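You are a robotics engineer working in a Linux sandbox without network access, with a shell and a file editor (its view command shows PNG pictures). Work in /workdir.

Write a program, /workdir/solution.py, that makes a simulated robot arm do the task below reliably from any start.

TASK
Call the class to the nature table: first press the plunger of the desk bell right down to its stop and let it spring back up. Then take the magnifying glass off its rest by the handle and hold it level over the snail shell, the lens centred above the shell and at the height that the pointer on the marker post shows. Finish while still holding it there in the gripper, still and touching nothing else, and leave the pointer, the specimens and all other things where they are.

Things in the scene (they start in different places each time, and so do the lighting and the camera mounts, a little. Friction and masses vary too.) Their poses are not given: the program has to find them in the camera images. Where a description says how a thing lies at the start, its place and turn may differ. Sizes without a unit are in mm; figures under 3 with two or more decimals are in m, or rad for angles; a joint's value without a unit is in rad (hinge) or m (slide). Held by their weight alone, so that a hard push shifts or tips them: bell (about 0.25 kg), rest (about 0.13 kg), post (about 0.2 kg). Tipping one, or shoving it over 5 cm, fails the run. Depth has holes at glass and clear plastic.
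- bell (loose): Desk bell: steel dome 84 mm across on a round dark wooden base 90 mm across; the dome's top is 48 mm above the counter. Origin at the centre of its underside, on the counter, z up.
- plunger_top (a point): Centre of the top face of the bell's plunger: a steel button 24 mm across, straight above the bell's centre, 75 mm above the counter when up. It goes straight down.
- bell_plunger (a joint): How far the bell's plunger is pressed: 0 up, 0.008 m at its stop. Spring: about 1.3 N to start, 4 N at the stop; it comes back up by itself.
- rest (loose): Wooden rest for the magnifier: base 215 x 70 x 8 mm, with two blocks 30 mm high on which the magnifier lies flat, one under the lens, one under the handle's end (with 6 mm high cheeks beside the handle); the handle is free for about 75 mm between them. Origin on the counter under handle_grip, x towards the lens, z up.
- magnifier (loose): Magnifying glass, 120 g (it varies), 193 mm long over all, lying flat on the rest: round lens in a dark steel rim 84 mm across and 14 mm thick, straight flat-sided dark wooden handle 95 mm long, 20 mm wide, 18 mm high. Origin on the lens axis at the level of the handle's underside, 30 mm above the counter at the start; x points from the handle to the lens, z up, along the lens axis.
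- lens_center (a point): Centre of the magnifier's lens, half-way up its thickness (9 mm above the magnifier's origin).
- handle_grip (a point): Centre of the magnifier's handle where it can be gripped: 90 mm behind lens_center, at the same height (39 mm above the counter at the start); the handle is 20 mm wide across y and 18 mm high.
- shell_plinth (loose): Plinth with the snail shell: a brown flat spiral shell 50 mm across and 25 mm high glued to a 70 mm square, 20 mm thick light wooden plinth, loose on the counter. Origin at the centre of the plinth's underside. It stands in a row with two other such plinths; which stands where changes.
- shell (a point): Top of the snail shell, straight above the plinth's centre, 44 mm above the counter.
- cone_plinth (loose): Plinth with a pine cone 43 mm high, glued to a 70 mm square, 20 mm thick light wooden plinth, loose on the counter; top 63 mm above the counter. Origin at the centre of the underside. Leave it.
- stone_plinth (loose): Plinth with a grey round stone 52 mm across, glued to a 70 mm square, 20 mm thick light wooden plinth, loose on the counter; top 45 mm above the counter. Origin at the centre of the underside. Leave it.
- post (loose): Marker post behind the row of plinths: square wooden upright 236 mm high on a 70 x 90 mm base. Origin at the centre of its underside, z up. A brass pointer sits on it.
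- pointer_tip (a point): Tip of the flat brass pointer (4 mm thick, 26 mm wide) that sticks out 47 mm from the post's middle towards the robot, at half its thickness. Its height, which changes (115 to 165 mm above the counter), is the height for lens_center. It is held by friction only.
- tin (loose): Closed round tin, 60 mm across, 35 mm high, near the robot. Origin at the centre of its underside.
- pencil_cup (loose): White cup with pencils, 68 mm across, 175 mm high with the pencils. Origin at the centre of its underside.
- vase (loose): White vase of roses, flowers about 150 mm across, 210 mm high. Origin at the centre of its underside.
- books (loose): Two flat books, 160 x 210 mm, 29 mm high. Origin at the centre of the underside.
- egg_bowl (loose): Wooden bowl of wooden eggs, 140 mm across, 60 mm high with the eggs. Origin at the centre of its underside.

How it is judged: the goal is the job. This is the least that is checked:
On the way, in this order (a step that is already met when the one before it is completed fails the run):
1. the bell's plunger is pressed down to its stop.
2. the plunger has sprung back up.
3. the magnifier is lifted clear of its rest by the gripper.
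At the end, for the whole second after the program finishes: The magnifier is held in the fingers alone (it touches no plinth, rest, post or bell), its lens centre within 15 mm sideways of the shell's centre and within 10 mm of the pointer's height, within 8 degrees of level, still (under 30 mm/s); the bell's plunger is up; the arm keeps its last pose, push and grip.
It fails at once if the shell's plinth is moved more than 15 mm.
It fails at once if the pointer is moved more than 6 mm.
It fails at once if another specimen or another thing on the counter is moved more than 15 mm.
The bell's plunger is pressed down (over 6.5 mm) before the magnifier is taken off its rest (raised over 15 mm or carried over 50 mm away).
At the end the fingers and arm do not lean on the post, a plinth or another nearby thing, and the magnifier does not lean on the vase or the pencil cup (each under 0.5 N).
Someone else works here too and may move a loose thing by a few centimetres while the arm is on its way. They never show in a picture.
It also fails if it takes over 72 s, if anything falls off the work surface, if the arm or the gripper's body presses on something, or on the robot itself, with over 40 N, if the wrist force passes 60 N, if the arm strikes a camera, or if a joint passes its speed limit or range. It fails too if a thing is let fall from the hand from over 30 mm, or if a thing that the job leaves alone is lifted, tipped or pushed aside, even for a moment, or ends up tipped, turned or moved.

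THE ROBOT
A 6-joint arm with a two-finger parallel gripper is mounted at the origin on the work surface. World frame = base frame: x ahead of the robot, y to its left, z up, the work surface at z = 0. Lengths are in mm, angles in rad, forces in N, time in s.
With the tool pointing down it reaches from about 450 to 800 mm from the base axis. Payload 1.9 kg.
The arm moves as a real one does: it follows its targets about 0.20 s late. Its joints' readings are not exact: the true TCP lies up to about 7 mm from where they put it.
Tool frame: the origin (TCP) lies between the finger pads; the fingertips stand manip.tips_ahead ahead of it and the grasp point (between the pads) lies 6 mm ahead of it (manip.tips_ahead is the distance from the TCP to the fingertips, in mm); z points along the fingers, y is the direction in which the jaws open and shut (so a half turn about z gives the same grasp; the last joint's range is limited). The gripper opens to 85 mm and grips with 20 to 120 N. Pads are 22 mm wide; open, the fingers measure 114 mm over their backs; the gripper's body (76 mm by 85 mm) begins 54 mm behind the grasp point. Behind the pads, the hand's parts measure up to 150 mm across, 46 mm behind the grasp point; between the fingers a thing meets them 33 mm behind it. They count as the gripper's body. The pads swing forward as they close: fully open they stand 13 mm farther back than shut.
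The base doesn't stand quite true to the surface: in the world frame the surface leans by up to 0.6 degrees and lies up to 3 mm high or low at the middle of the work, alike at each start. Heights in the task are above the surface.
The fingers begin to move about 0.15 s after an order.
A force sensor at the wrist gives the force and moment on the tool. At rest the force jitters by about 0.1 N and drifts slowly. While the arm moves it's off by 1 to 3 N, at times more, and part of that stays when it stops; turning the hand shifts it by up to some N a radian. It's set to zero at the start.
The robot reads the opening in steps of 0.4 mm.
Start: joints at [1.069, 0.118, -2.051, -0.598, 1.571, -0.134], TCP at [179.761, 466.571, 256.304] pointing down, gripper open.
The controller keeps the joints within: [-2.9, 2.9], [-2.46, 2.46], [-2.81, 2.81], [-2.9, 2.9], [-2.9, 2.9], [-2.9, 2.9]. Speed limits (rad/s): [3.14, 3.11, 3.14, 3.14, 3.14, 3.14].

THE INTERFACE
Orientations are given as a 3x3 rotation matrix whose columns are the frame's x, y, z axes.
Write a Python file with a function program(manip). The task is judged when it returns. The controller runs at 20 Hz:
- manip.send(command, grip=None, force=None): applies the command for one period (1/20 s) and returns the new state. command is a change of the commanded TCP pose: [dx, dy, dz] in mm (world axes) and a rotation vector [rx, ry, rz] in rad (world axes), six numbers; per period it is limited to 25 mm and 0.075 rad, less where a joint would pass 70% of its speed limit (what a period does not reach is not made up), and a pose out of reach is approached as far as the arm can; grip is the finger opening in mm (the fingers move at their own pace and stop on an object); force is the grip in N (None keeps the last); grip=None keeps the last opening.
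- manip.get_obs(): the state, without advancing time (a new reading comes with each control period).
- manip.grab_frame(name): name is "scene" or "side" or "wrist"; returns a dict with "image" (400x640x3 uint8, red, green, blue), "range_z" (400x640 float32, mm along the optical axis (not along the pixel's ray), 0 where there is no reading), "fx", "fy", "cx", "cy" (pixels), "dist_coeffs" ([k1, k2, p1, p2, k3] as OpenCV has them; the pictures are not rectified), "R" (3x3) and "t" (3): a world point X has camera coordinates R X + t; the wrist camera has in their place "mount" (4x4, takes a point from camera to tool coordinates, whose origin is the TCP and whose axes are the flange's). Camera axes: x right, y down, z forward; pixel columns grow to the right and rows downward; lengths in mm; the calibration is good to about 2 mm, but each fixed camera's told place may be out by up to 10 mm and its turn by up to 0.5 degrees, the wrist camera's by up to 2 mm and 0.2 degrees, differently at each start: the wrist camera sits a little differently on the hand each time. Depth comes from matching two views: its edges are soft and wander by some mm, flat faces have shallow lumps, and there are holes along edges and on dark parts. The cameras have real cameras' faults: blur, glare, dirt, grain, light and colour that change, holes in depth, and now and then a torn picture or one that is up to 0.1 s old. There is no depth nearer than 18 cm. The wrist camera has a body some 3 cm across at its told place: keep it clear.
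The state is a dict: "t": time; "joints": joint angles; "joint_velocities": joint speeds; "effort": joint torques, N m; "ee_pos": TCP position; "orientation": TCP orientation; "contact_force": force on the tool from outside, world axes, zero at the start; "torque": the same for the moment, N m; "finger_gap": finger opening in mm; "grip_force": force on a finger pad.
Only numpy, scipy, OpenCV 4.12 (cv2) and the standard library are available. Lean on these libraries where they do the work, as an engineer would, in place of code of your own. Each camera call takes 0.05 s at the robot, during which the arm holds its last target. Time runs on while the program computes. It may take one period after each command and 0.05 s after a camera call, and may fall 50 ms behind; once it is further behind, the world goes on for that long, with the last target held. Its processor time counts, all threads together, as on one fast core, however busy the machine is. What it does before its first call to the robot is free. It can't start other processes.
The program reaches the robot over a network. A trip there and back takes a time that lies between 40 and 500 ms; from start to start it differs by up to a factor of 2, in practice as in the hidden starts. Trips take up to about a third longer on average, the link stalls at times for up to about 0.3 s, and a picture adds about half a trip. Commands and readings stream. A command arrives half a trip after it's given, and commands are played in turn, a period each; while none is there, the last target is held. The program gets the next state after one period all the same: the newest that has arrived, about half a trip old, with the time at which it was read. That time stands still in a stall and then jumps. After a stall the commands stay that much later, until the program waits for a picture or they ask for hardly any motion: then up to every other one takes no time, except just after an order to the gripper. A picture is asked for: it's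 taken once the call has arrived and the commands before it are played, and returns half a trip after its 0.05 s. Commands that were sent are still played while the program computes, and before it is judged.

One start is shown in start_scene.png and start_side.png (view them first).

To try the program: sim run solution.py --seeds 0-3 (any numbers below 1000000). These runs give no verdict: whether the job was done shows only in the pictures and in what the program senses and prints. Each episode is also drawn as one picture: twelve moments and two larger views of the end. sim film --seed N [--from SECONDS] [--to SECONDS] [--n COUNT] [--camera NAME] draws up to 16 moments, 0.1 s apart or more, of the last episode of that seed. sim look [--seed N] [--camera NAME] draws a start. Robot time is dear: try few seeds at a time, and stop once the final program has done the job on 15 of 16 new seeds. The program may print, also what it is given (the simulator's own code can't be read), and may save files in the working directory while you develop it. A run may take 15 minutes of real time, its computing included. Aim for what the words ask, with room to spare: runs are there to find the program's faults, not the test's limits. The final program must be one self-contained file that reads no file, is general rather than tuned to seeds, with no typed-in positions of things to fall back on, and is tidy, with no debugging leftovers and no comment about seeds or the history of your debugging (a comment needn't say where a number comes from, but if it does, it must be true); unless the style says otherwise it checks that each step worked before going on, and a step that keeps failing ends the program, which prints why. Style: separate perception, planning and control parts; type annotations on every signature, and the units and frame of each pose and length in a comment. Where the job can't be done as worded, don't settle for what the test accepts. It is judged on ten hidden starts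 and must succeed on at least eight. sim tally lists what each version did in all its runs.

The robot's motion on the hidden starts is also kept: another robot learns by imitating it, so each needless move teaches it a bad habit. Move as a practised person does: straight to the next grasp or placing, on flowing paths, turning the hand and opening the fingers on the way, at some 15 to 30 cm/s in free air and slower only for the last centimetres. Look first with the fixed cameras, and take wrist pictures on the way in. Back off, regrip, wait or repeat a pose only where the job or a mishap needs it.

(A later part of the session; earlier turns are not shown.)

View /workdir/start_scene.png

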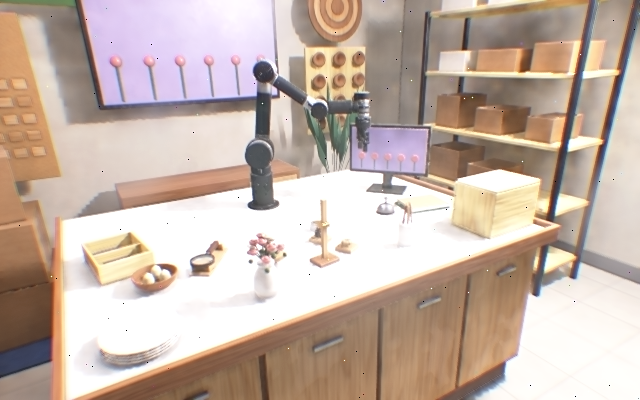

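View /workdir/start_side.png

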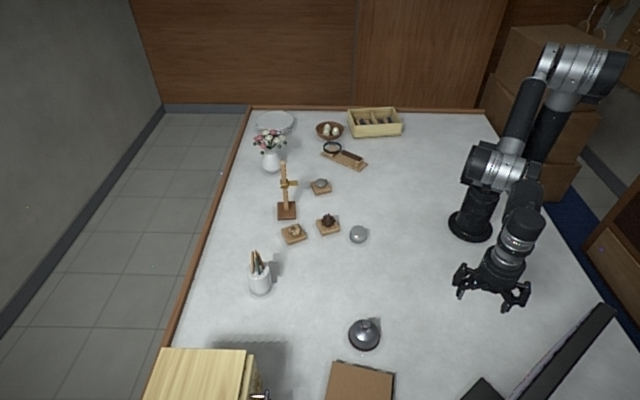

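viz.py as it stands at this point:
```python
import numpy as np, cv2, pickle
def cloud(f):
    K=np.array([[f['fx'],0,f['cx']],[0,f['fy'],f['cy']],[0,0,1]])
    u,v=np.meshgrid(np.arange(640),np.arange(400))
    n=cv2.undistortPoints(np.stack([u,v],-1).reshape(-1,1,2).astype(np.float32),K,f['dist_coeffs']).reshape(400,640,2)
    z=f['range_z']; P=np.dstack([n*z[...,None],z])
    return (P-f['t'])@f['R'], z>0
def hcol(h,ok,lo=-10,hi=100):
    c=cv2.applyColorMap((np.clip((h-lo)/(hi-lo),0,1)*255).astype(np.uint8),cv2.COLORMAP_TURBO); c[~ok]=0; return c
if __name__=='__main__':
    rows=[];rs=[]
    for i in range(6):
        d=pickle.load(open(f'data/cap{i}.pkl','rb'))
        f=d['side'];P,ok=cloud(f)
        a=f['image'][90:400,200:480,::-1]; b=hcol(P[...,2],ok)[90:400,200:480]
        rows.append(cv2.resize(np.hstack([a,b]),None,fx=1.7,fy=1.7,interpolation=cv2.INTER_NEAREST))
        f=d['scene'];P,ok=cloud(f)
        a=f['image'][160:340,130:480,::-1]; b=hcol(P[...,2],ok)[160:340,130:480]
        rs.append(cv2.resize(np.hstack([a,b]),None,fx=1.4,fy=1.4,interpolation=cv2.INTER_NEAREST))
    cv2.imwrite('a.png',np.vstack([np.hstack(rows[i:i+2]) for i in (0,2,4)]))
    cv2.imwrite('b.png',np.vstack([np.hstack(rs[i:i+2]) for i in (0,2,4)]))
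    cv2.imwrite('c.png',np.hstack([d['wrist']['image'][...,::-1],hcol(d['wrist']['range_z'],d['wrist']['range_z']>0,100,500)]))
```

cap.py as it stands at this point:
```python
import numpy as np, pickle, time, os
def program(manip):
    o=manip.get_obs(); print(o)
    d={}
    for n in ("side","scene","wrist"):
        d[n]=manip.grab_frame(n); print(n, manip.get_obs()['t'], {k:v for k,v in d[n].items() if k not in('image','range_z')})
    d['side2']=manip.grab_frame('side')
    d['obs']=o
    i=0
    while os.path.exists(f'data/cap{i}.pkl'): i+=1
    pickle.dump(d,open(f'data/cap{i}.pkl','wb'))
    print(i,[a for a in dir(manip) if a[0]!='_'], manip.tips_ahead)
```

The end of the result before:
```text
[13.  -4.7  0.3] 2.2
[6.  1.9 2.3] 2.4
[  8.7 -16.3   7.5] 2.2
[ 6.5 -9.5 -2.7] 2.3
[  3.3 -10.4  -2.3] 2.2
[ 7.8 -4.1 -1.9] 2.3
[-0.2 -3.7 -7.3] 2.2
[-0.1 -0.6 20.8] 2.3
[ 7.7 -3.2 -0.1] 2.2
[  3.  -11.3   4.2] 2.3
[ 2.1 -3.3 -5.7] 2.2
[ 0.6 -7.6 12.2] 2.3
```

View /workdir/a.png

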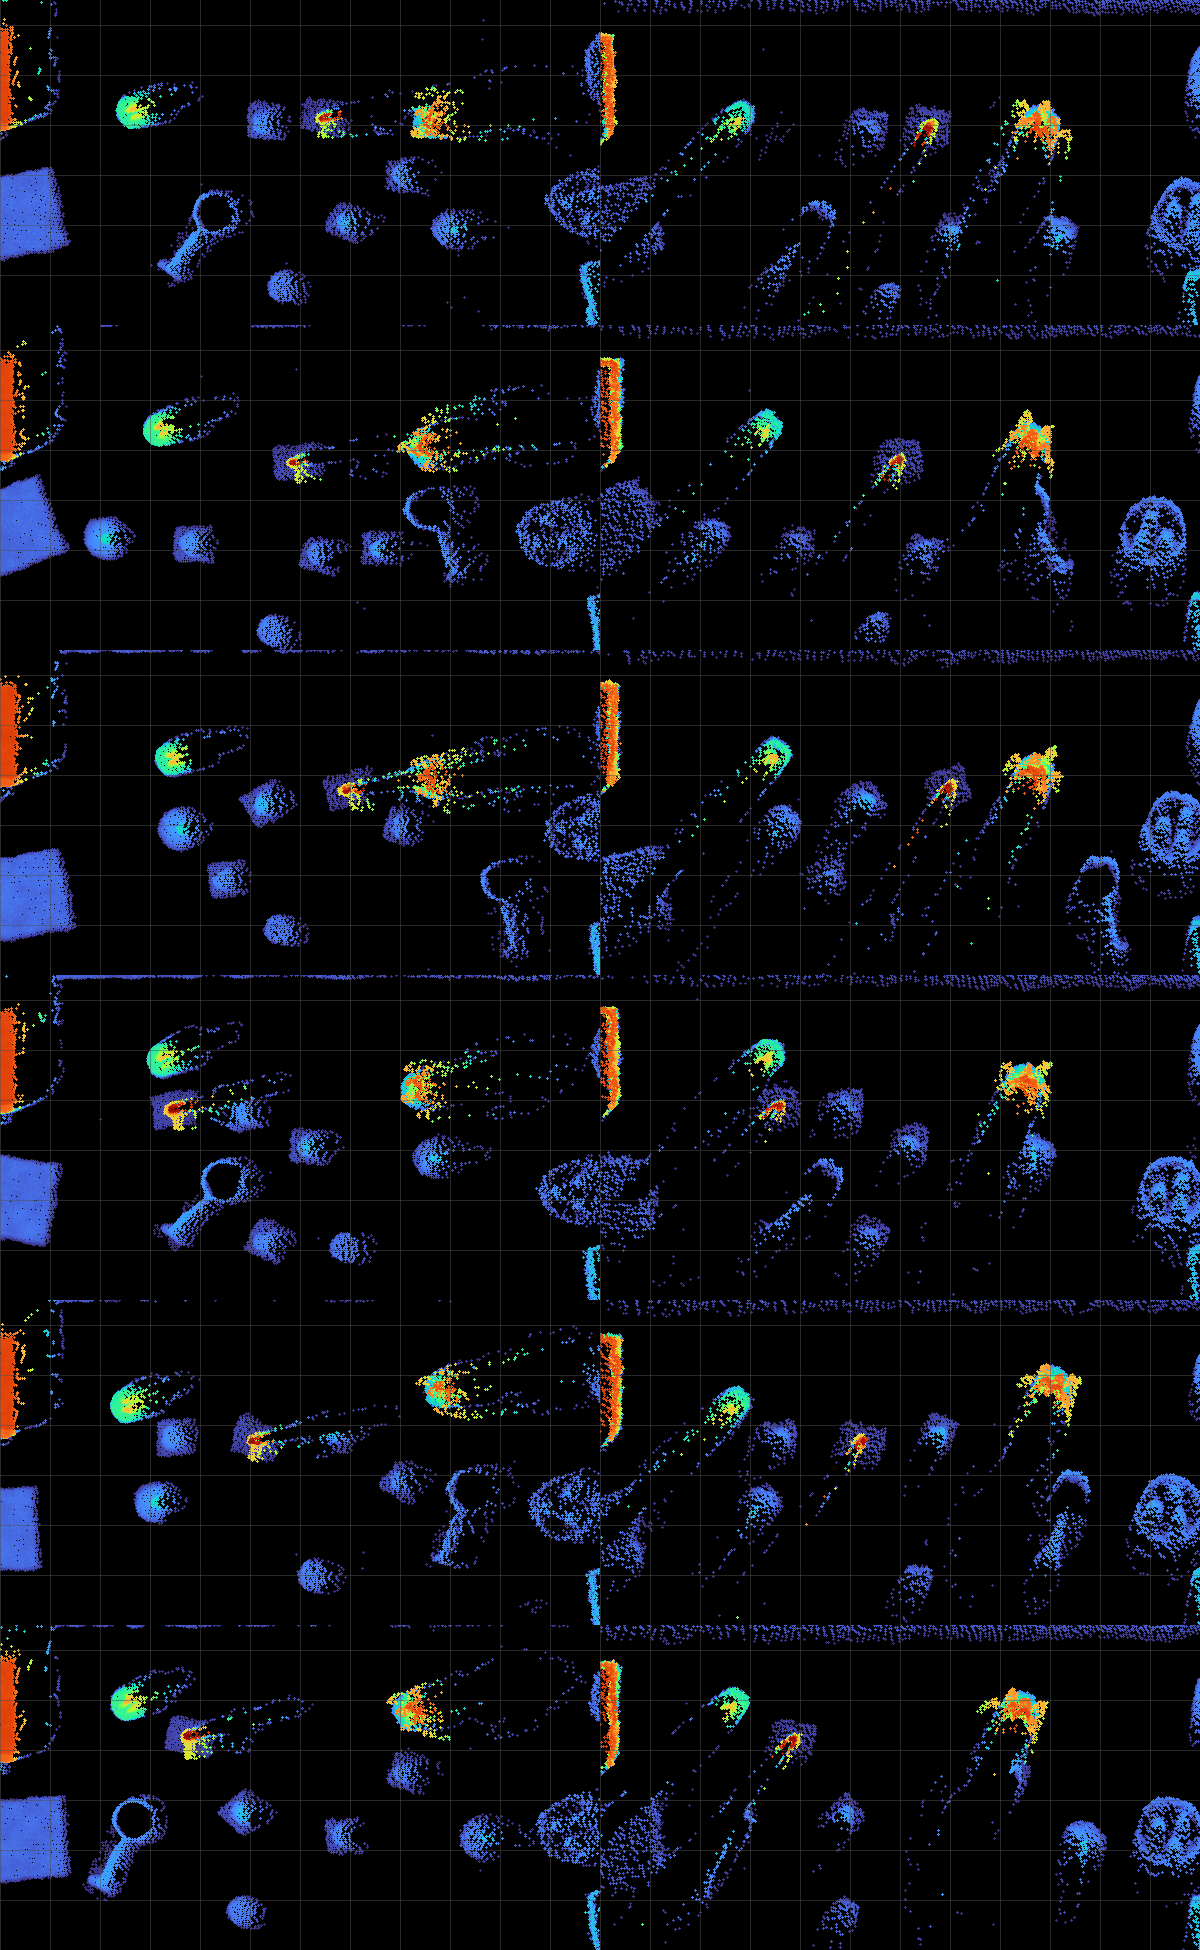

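```bash
cd /workdir; cat > fly.py <<'E'
import numpy as np, pickle, time, os
from scipy.spatial.transform import Rotation as Ro
def Rd(a): return np.array([[np.cos(a),np.sin(a),0],[np.sin(a),-np.cos(a),0],[0,0,-1.]])
def program(manip):
    o=manip.get_obs(); p=o['ee_pos'].copy(); R=o['orientation'].copy(); log=[]; d={'obs':o,'w':[]}
    for n in ("side","scene"): d[n]=manip.grab_frame(n)
    def go(q,a,T,g=None):
        nonlocal p,R
        rv=Ro.from_matrix(Rd(a)@R.T).as_rotvec(); dp=np.array(q)-p; n=int(T*20); s=np.linspace(0,1,n+1); s=s*s*(3-2*s)
        for ds in np.diff(s):
            o=manip.send(np.r_[dp*ds,rv*ds],grip=g); p=p+dp*ds; log.append((p.copy(),o))
        R=Rd(a)
        for i in range(8): o=manip.send(np.zeros(6)); log.append((p.copy(),o))
        f=manip.grab_frame('wrist'); f['obs']=manip.get_obs(); d['w'].append(f)
    go([560,280,270],0.,2.,0)
    go([600,0,270],0.,1.5)
    go([560,-280,270],0.,1.5,50)
    d['log']=log
    pickle.dump(d,open(f'data/fly{int(d["side"]["t"][0]*10)}.pkl','wb'))
E
sim run fly.py --seeds 0-2; ls data pics; cat > v2.py <<'E'
from viz import *
import glob
def wf(f):
    o=f['obs'];T=np.eye(4);T[:3,:3]=o['orientation'];T[:3,3]=o['ee_pos'];T=T@f['mount'];f['R']=T[:3,:3].T;f['t']=-f['R']@T[:3,3];return f
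if __name__=='__main__':
  rows=[]
  for fn in sorted(glob.glob('data/fly*')):
    d=pickle.load(open(fn,'rb'))
    rows.append(np.hstack([f['image'][:320,:,::-1] for f in d['w']]))
    r=[]
    for f in d['w']:
        P,ok=cloud(wf(f));r.append(hcol(P[...,2],ok,-10,170)[:320])
    rows.append(np.hstack(r))
  cv2.imwrite('a.png',np.vstack(rows))
  np.set_printoptions(precision=1,suppress=True,linewidth=150)
  for p,o in d['log'][:90]: print(round(o['t'],3),p,o['ee_pos'],o['contact_force'],round(o['finger_gap'],1))
E
python3 v2.py
```

View /workdir/a.png

```text
seed 0: ran (8.52 s)
  peaks (forces smoothed over 0.04 s; joint_speed as a share of its limit): {'wrist_N': 0.66, 'joint_speed': 0.18}
seed 1: ran (8.48 s)
  peaks (forces smoothed over 0.04 s; joint_speed as a share of its limit): {'wrist_N': 0.66, 'joint_speed': 0.18}
seed 2: ran (8.41 s)
  peaks (forces smoothed over 0.04 s; joint_speed as a share of its limit): {'wrist_N': 0.65, 'joint_speed': 0.18}
seed 0 drawn, picture: /workdir/pics/film_9_0.png
seed 1 drawn, picture: /workdir/pics/film_9_1.png
seed 2 drawn, picture: /workdir/pics/film_9_2.png
3 run
data:
cap0.pkl
cap1.pkl
cap2.pkl
cap3.pkl
cap4.pkl
cap5.pkl
fly5655.pkl
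fly5659.pkl
fly5885.pkl

pics:
film_9_0.png
film_9_1.png
film_9_2.png
0.358 [180.4 466.  255.8] [179.7 466.4 255.8] [ 0.  -0.   0.1] 85.5
0.408 [182.4 465.  255.9] [179.7 466.4 255.8] [-0.  0.  0.] 85.5
0.458 [185.7 463.4 256. ] [179.7 466.4 255.8] [ 0.  0. -0.] 85.5
0.508 [190.3 461.2 256.2] [179.7 466.4 255.8] [-0.  -0.   0.1] 85.5
0.558 [196.  458.4 256.4] [179.7 466.4 255.8] [ 0.1 -0.  -0.2] 84.8
0.608 [202.8 455.1 256.7] [180.  466.2 256. ] [-0.4  0.2 -0.4] 78.6
0.658 [210.5 451.3 256.9] [181.6 465.6 256.3] [-0.7  0.4 -0. ] 72.1
0.708 [219.2 447.  257.3] [184.4 464.5 256.8] [-0.2  0.3  0.5] 65.2
0.758 [228.8 442.3 257.6] [188.6 462.9 257.3] [-0.5 -0.1 -0.1] 57.9
0.808 [239.1 437.3 258. ] [193.9 460.7 257.9] [-0.4  0.   0.9] 50.2
0.858 [250.1 431.8 258.4] [200.3 457.9 258.5] [ 0.2 -0.1  0. ] 42.6
0.908 [261.8 426.1 258.9] [207.7 454.5 258.9] [ 0.4 -0.6 -0.1] 34.9
0.958 [274.1 420.1 259.3] [215.7 450.5 259.1] [-0.6 -0.1  0.9] 26.9
1.008 [286.8 413.9 259.8] [224.5 445.9 259. ] [-0.5  0.   0.7] 18.9
1.058 [300.  407.4 260.3] [233.8 440.8 258.8] [-0.9 -0.7  0.1] 10.9
1.108 [313.5 400.8 260.8] [244.  435.4 259. ] [-0.5 -0.5  0.5] 3.3
1.158 [327.4 394.  261.3] [255.  429.9 260.1] [-1.  -0.7  0.1] 0.0
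1.208 [341.4 387.1 261.8] [266.8 424.3 261.6] [-1.5 -0.9  0.2] 0.0
1.258 [355.6 380.2 262.4] [279.1 418.5 262.7] [-1.  -1.4 -0.2] 0.0
1.308 [369.8 373.2 262.9] [291.9 412.3 263.4] [-0.7 -1.4 -0.3] 0.0
1.358 [384.1 366.2 263.4] [305.  405.9 263.9] [-1.  -1.1 -1.3] 0.0
1.408 [398.3 359.3 264. ] [318.5 399.3 264.4] [-0.3 -1.9 -1.2] 0.0
1.458 [412.3 352.4 264.5] [332.2 392.6 264.9] [-0.2 -0.4 -1.3] 0.0
1.508 [426.1 345.6 265. ] [346.1 385.8 265.5] [-0.4 -0.9 -0.9] 0.0
1.558 [439.7 339.  265.5] [360.2 379.  266. ] [-0.8  0.  -0.5] 0.0
1.608 [452.8 332.5 266. ] [374.3 372.1 266.6] [-0.3 -1.  -0.1] 0.0
1.658 [465.6 326.3 266.5] [388.4 365.1 267.1] [-1.4 -1.4 -0.5] 0.0
1.708 [477.8 320.3 266.9] [402.4 358.3 267.7] [-0.2 -1.3 -1. ] 0.0
1.758 [489.5 314.5 267.4] [416.2 351.4 268.2] [-0.4 -2.  -0.4] 0.0
1.808 [500.6 309.1 267.8] [429.8 344.7 268.8] [-0.6 -0.8 -1. ] 0.0
1.858 [510.9 304.1 268.2] [443.1 338.2 269.3] [-0.8 -1.4 -0.4] 0.0
1.908 [520.4 299.4 268.5] [456.1 331.8 269.8] [-1.8 -1.7  1.1] 0.0
1.958 [529.1 295.1 268.8] [468.6 325.6 270.3] [-1.9 -1.4  0.3] 0.0
2.008 [536.9 291.3 269.1] [480.5 319.6 270.7] [-2.4 -0.8 -0.7] 0.0
2.058 [543.7 288.  269.4] [491.9 314.  271.1] [-1.  -1.9 -0.7] 0.0
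2.108 [549.4 285.2 269.6] [502.6 308.6 271.5] [-1.  -1.8 -0.8] 0.0
2.158 [553.9 283.  269.8] [512.6 303.6 271.9] [-1.2 -1.1 -0. ] 0.0
2.208 [557.2 281.4 269.9] [521.8 299.  272.2] [-1.4 -0.4 -0.3] 0.0
2.258 [559.3 280.3 270. ] [530.1 294.8 272.5] [-1.4 -1.5  0.1] 0.0
2.3 [560. 280. 270.] [536.3 291.7 272.7] [-1.  -1.5  0.1] 0.0
2.358 [560. 280. 270.] [543.8 287.9 273. ] [-1.5 -1.3 -0.1] 0.0
2.408 [560. 280. 270.] [549.  285.3 273. ] [-1.8 -1.   0.2] 0.0
2.458 [560. 280. 270.] [553.  283.3 272.8] [-1.8 -1.8 -0.4] 0.0
2.508 [560. 280. 270.] [555.8 282.  272.4] [-1.4 -1.4 -0. ] 0.0
2.558 [560. 280. 270.] [557.5 281.2 271.9] [-1.6 -1.3  0.1] 0.0
2.608 [560. 280. 270.] [558.5 280.8 271.5] [-1.8 -1.3 -0.1] 0.0
2.658 [560. 280. 270.] [559.  280.6 271.2] [-2.  -1.3 -0.1] 0.0
2.708 [560. 280. 270.] [559.2 280.6 271.1] [-1.9 -1.3  0.2] 0.0
2.942 [560.1 279.1 270. ] [559.8 280.6 270.8] [-1.9 -1.2 -0.2] 0.0
2.992 [560.5 276.4 270. ] [559.8 280.5 270.7] [-1.7 -1.3 -0. ] 0.0
3.042 [561.1 272.2 270. ] [559.9 280.5 270.7] [-1.8 -1.3  0. ] 0.0
3.092 [561.9 266.4 270. ] [560.  280.4 270.6] [-1.8 -1.1 -0.2] 0.0
3.142 [563.  259.3 270. ] [560.2 279.9 270.6] [-1.9 -1.2 -0.1] 0.0
3.192 [564.2 250.9 270. ] [560.7 278.8 270.6] [-2.2 -1.   0.1] 0.0
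3.242 [565.5 241.4 270. ] [561.6 276.6 270.4] [-1.6 -1.   0.2] 0.0
3.292 [567.  230.9 270. ] [562.1 272.8 269.5] [-1.5 -0.9 -0.2] 0.0
3.342 [568.6 219.5 270. ] [562.3 267.4 268.5] [-1.3 -1.   0. ] 0.0
3.392 [570.4 207.4 270. ] [563.  261.  268.3] [-1.9 -1.   0. ] 0.0
3.442 [572.2 194.7 270. ] [564.  253.7 268.7] [-2.4 -0.5  0.3] 0.0
3.492 [574.1 181.4 270. ] [565.3 245.2 269.3] [-2.4 -0.8  0.2] 0.0
3.542 [576.  167.8 270. ] [566.7 235.7 269.8] [-1.1 -0.3  0.2] 0.0
3.592 [578. 154. 270.] [568.3 225.1 270. ] [-1.7 -1.1  0.3] 0.0
3.642 [580. 140. 270.] [570.  213.8 270.1] [-2.2 -1.6  0.6] 0.0
3.692 [582. 126. 270.] [571.7 201.7 270.1] [-2.1 -1.4  0.5] 0.0
3.742 [584.  112.2 270. ] [573.6 189.  270.1] [-2.  -1.4  0.1] 0.0
3.792 [585.9  98.6 270. ] [575.4 175.9 270.1] [-2.4 -1.   0.2] 0.0
3.842 [587.8  85.3 270. ] [577.4 162.5 270.2] [-2.3 -1.   0.8] 0.0
3.892 [589.6  72.6 270. ] [579.3 148.8 270.2] [-2.  -0.8  0.3] 0.0
3.942 [591.4  60.5 270. ] [581.3 135.  270.2] [-1.2 -0.6  0.1] 0.0
3.992 [593.   49.1 270. ] [583.2 121.3 270.2] [-1.4 -0.6  0. ] 0.0
4.042 [594.5  38.6 270. ] [585.1 107.8 270.2] [-0.6 -1.7 -0.3] 0.0
4.092 [595.8  29.1 270. ] [587.   94.5 270.2] [-1.3 -1.8 -0.4] 0.0
4.142 [597.   20.7 270. ] [588.8  81.6 270.2] [-2.5 -1.4  0. ] 0.0
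4.192 [598.1  13.6 270. ] [590.4  69.2 270.2] [-2.  -0.9  0.4] 0.0
4.242 [598.9   7.8 270. ] [591.6  57.5 270.2] [-1.8 -1.7 -0. ] 0.0
4.292 [599.5   3.6 270. ] [592.6  46.6 270.2] [-1.7 -1.1 -0.3] 0.0
4.342 [599.9   0.9 270. ] [593.4  36.6 270.4] [-1.8 -1.4  0.1] 0.0
4.392 [600.  -0. 270.] [594.6  27.7 270.9] [-2.7 -1.8 -0.1] 0.0
4.442 [600.  -0. 270.] [596.   19.9 271.4] [-1.8 -1.6  0.1] 0.0
4.492 [600.  -0. 270.] [597.4  13.5 271.8] [-2.4 -1.   0.3] 0.0
4.542 [600.  -0. 270.] [598.6   8.5 271.8] [-2.1 -1.9  0.4] 0.0
4.592 [600.  -0. 270.] [599.4   5.  271.7] [-1.8 -1.7  0.2] 0.0
4.642 [600.  -0. 270.] [599.7   2.9 271.3] [-1.7 -1.8  0.2] 0.0
4.692 [600.  -0. 270.] [599.8   1.8 271. ] [-1.9 -1.7  0.3] 0.0
4.742 [600.  -0. 270.] [599.9   1.2 270.8] [-1.6 -1.4 -0. ] 0.0
4.792 [600.  -0. 270.] [599.9   1.  270.7] [-1.6 -1.2 -0.1] 0.0
5.025 [599.9  -0.9 270. ] [600.1   0.5 270.6] [-1.6 -1.2 -0.1] 0.0
5.075 [599.5  -3.6 270. ] [600.1   0.5 270.6] [-1.7 -1.1 -0.1] 0.0
5.125 [598.9  -7.8 270. ] [600.1   0.4 270.6] [-1.6 -1.3 -0.1] 0.0
5.175 [598.1 -13.6 270. ] [600.1   0.2 270.6] [-1.7 -1.  -0.1] 0.0
```

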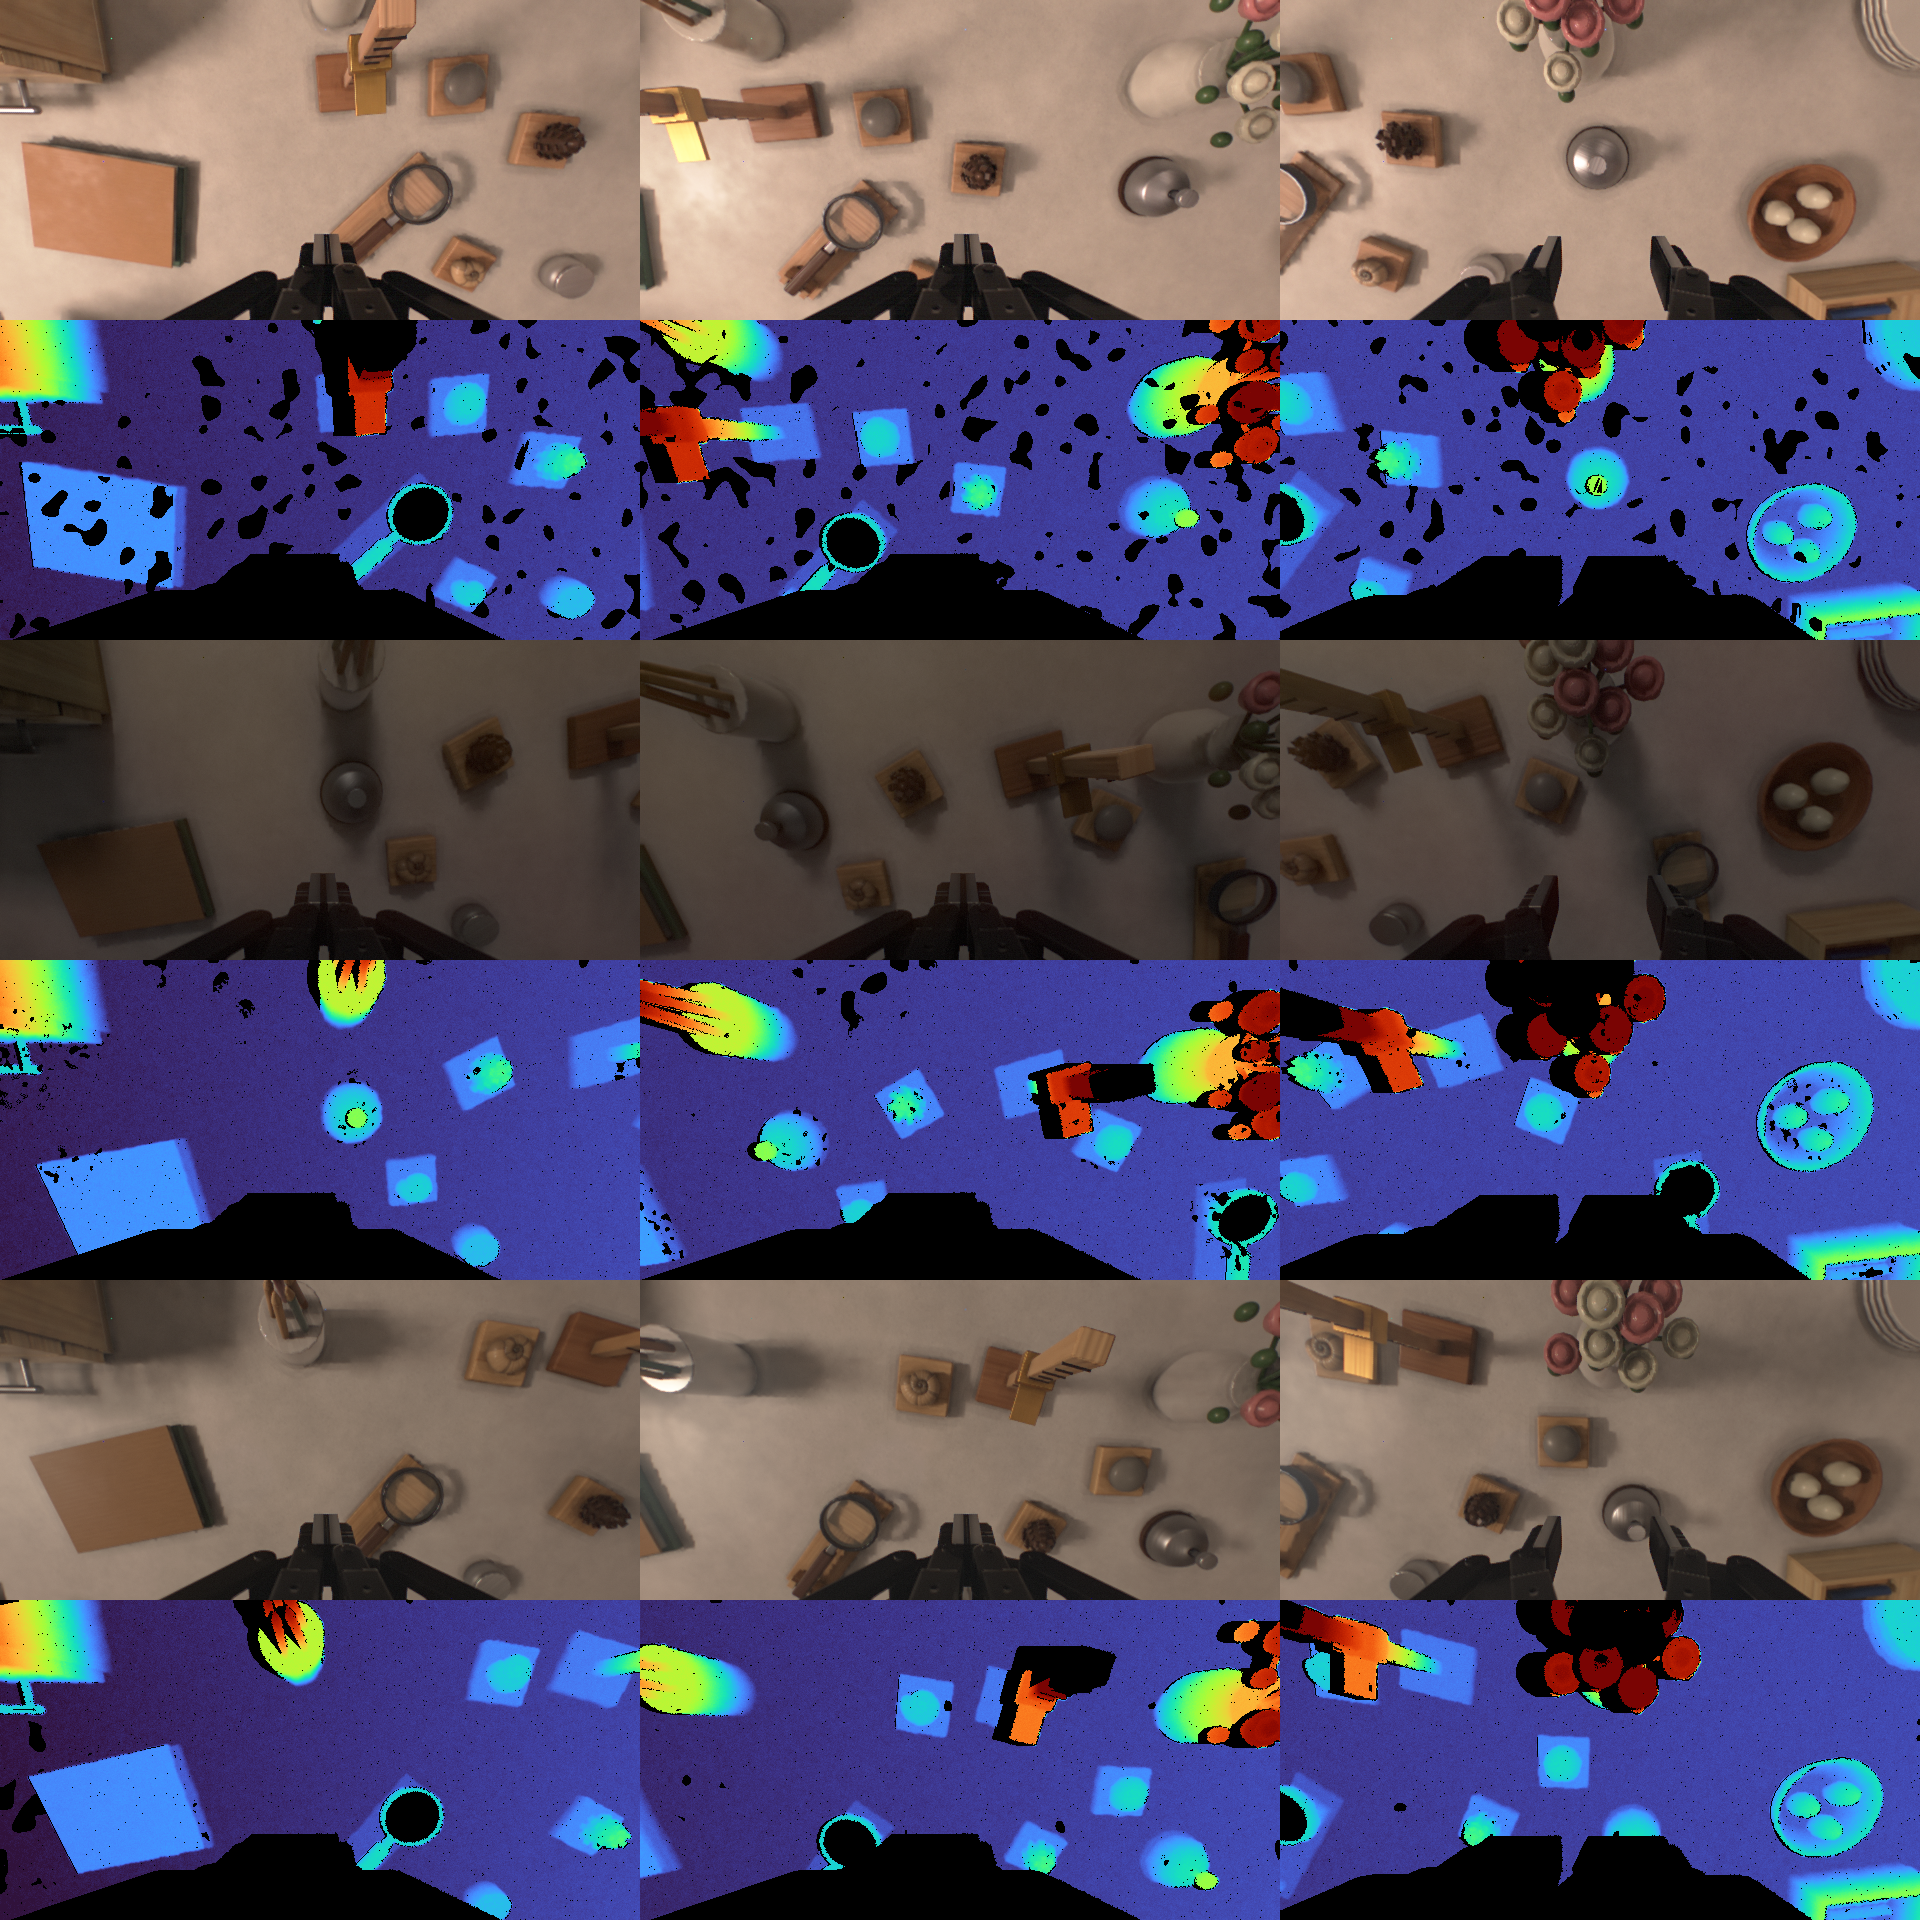

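```bash
cd /workdir; cat > cap.py <<'E'
import numpy as np, pickle
def program(manip):
    d={n:manip.grab_frame(n) for n in ("side","scene")}
    k=int(d["side"]["t"][0]*100); print(k)
    pickle.dump(d,open(f'data/cap{k}.pkl','wb'))
E
sim run cap.py --seeds 6-23 | grep -v peaks | tr '\n' ' '; cat > kin.py <<'E'
import numpy as np,pickle,glob
np.set_printoptions(precision=3,suppress=True,linewidth=150)
L=[o for fn in glob.glob('data/fly*') for p,o in pickle.load(open(fn,'rb'))['log']]
q=np.array([o['joints'] for o in L]);p=np.array([o['ee_pos'] for o in L])
print(q[::25][:7],p[::25][:7])
r=p[:,0]*np.cos(q[:,0])+p[:,1]*np.sin(q[:,0]);s=-p[:,0]*np.sin(q[:,0])+p[:,1]*np.cos(q[:,0]);print(s.mean(),s.std())
print((q[:,1]-q[:,2]+q[:,3]).std(),(q[:,1]-q[:,2]+q[:,3]).mean())
E
python3 kin.py
```

View /workdir/pics/film_9_0.png

```text
seed 6: ran (1.62 s)   printed:     54990 seed 7: ran (1.67 s)   printed:     55743 seed 8: ran (1.69 s)   printed:     56301 seed 9: ran (1.69 s)   printed:     57936 seed 10: ran (1.72 s)   printed:     56940 seed 11: ran (1.65 s)   printed:     55426 seed 12: ran (1.77 s)   printed:     58325 seed 13: ran (1.63 s)   printed:     56054 seed 14: ran (1.67 s)   printed:     57418 seed 15: ran (1.69 s)   printed:     57306 seed 16: ran (1.72 s)   printed:     55971 seed 17: ran (1.78 s)   printed:     56909 seed 18: ran (1.67 s)   printed:     57631 seed 19: ran (1.67 s)   printed:     55416 seed 20: ran (1.84 s)   printed:     56097 seed 21: ran (1.62 s)   printed:     55856 seed 22: ran (1.74 s)   printed:     55868 seed 23: ran (1.66 s)   printed:     54365 18 run [[ 1.069  0.118 -2.051 -0.598  1.571 -0.134]
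 [ 0.66   0.17  -1.952 -0.558  1.571  0.065]
 [ 0.357  0.418 -1.583 -0.431  1.571  0.357]
 [-0.028  0.338 -1.703 -0.47   1.57  -0.026]
 [-0.224  0.34  -1.702 -0.468  1.57  -0.224]
 [ 1.069  0.118 -2.051 -0.598  1.571 -0.134]
 [ 0.629  0.185 -1.931 -0.552  1.571  0.086]] [[179.658 466.37  255.786]
 [371.949 373.185 266.463]
 [559.891 280.472 270.654]
 [592.285  50.12  270.227]
 [590.766 -65.931 269.231]
 [179.652 466.377 255.788]
 [388.395 365.138 267.137]]
66.76070378213839 0.059648204152219386
0.0033264967976725083 1.5687990991888858
```

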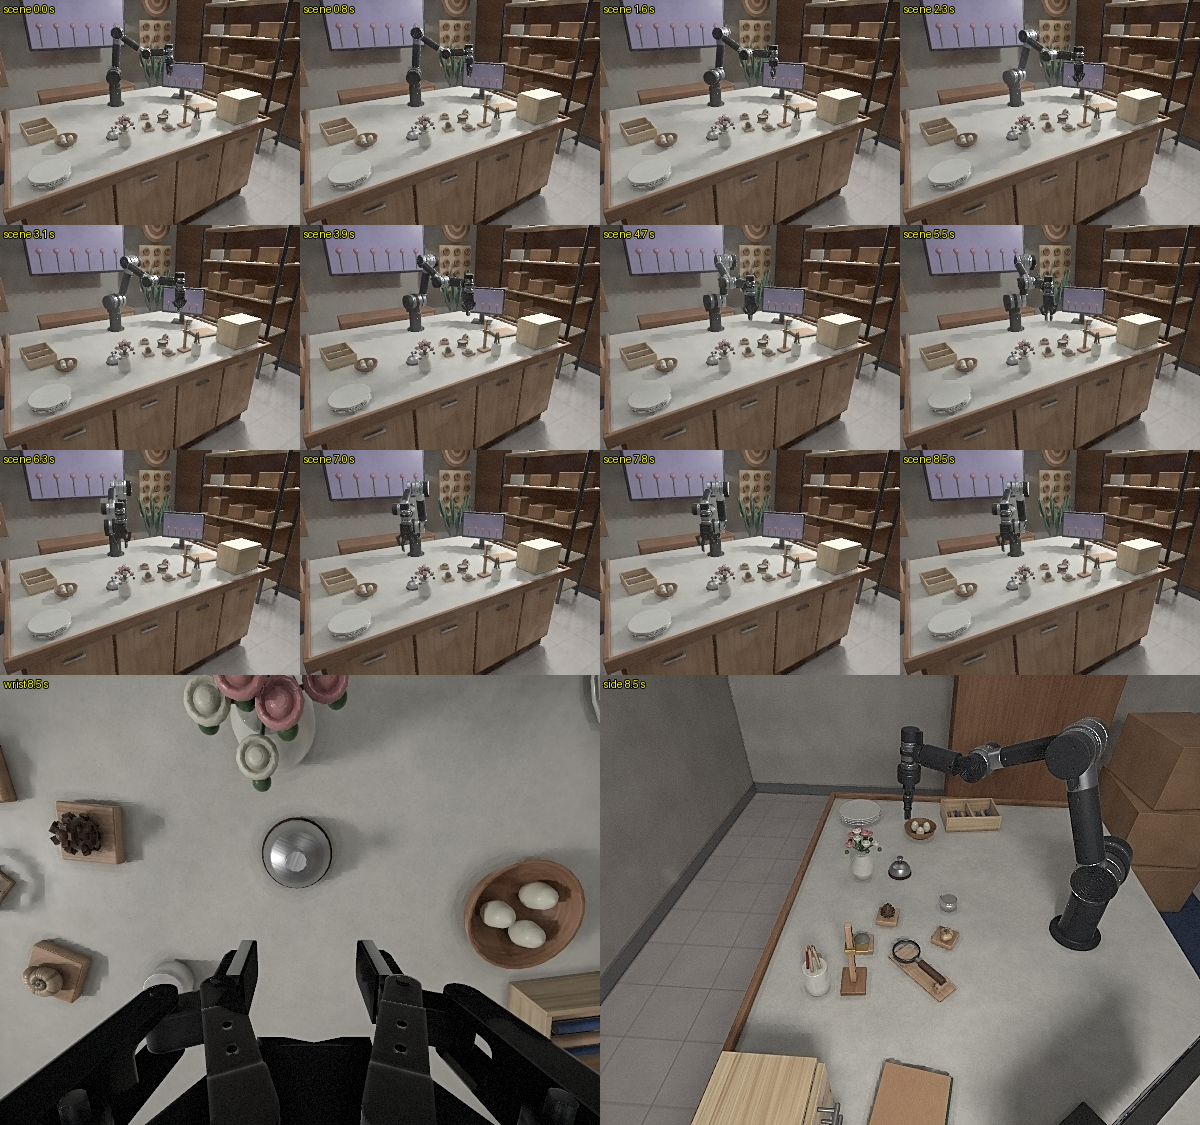

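```bash
cd /workdir; cat >> kin.py <<'E'
a=q[:,1];b=q[:,1]-q[:,2];c=b+q[:,3];o=np.ones(len(q))
A=np.r_[np.c_[np.sin(a),np.sin(b),np.sin(c),np.cos(c),0*o],np.c_[np.cos(a),np.cos(b),np.cos(c),-np.sin(c),o]]
x=np.linalg.lstsq(A,np.r_[r,p[:,2]],rcond=None)[0];print(x,(A@x-np.r_[r,p[:,2]]).std())
for z in(45,150,200,280):
  for R in(350,380,410,450,800,850):
    rr=np.sqrt(R*R-66.8**2)-x[2];zz=z-x[4]+x[3];c3=(rr*rr+zz*zz-x[0]**2-x[1]**2)/(2*x[0]*x[1]);q3=-np.arccos(c3)
    q2=np.arctan2(rr,zz)-np.arctan2(x[1]*np.sin(-q3),x[0]+x[1]*np.cos(q3));print(z,R,np.round([q2,q3,np.pi/2-q2+q3],2))
E
python3 kin.py | tail -25; python3 - <<'E'
import pickle,glob,cv2,numpy as np
ims=[pickle.load(open(f,'rb'))['side']['image'][100:370,220:440,::-1] for f in sorted(glob.glob('/workdir/data/cap?????.pkl'))]
cv2.imwrite('/workdir/a.png',cv2.resize(np.vstack([np.hstack(ims[i:i+6]) for i in(0,6,12)]),None,fx=1.5,fy=1.5,interpolation=cv2.INTER_CUBIC))
E
```

View /workdir/a.png

```text
[357.05 290.15 213.76 198.55 263.58] 1.0563968443554593e-05
45 350 [ 0.85 -2.79 -2.07]
45 380 [ 0.77 -2.68 -1.88]
45 410 [ 0.73 -2.58 -1.73]
45 450 [ 0.71 -2.44 -1.58]
45 800 [ 1.21 -0.9  -0.53]
45 850 [ 1.42 -0.41 -0.26]
150 350 [ 0.07 -2.7  -1.21]
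150 380 [ 0.14 -2.61 -1.18]
150 410 [ 0.2  -2.52 -1.15]
150 450 [ 0.28 -2.39 -1.1 ]
150 800 [ 1.05 -0.86 -0.33]
150 850 [ 1.3  -0.31 -0.04]
200 350 [-0.18 -2.59 -0.84]
200 380 [-0.08 -2.51 -0.87]
200 410 [ 0.01 -2.43 -0.87]
200 450 [ 0.12 -2.31 -0.86]
200 800 [ 0.99 -0.78 -0.21]
200 850 [nan nan nan]
280 350 [-0.39 -2.37 -0.41]
280 380 [-0.28 -2.31 -0.46]
280 410 [-0.18 -2.24 -0.49]
280 450 [-0.06 -2.14 -0.51]
280 800 [ 0.97 -0.57  0.04]
280 850 [nan nan nan]
/workdir/kin.py:13: RuntimeWarning: invalid value encountered in arccos
  rr=np.sqrt(R*R-66.8**2)-x[2];zz=z-x[4]+x[3];c3=(rr*rr+zz*zz-x[0]**2-x[1]**2)/(2*x[0]*x[1]);q3=-np.arccos(c3)
```

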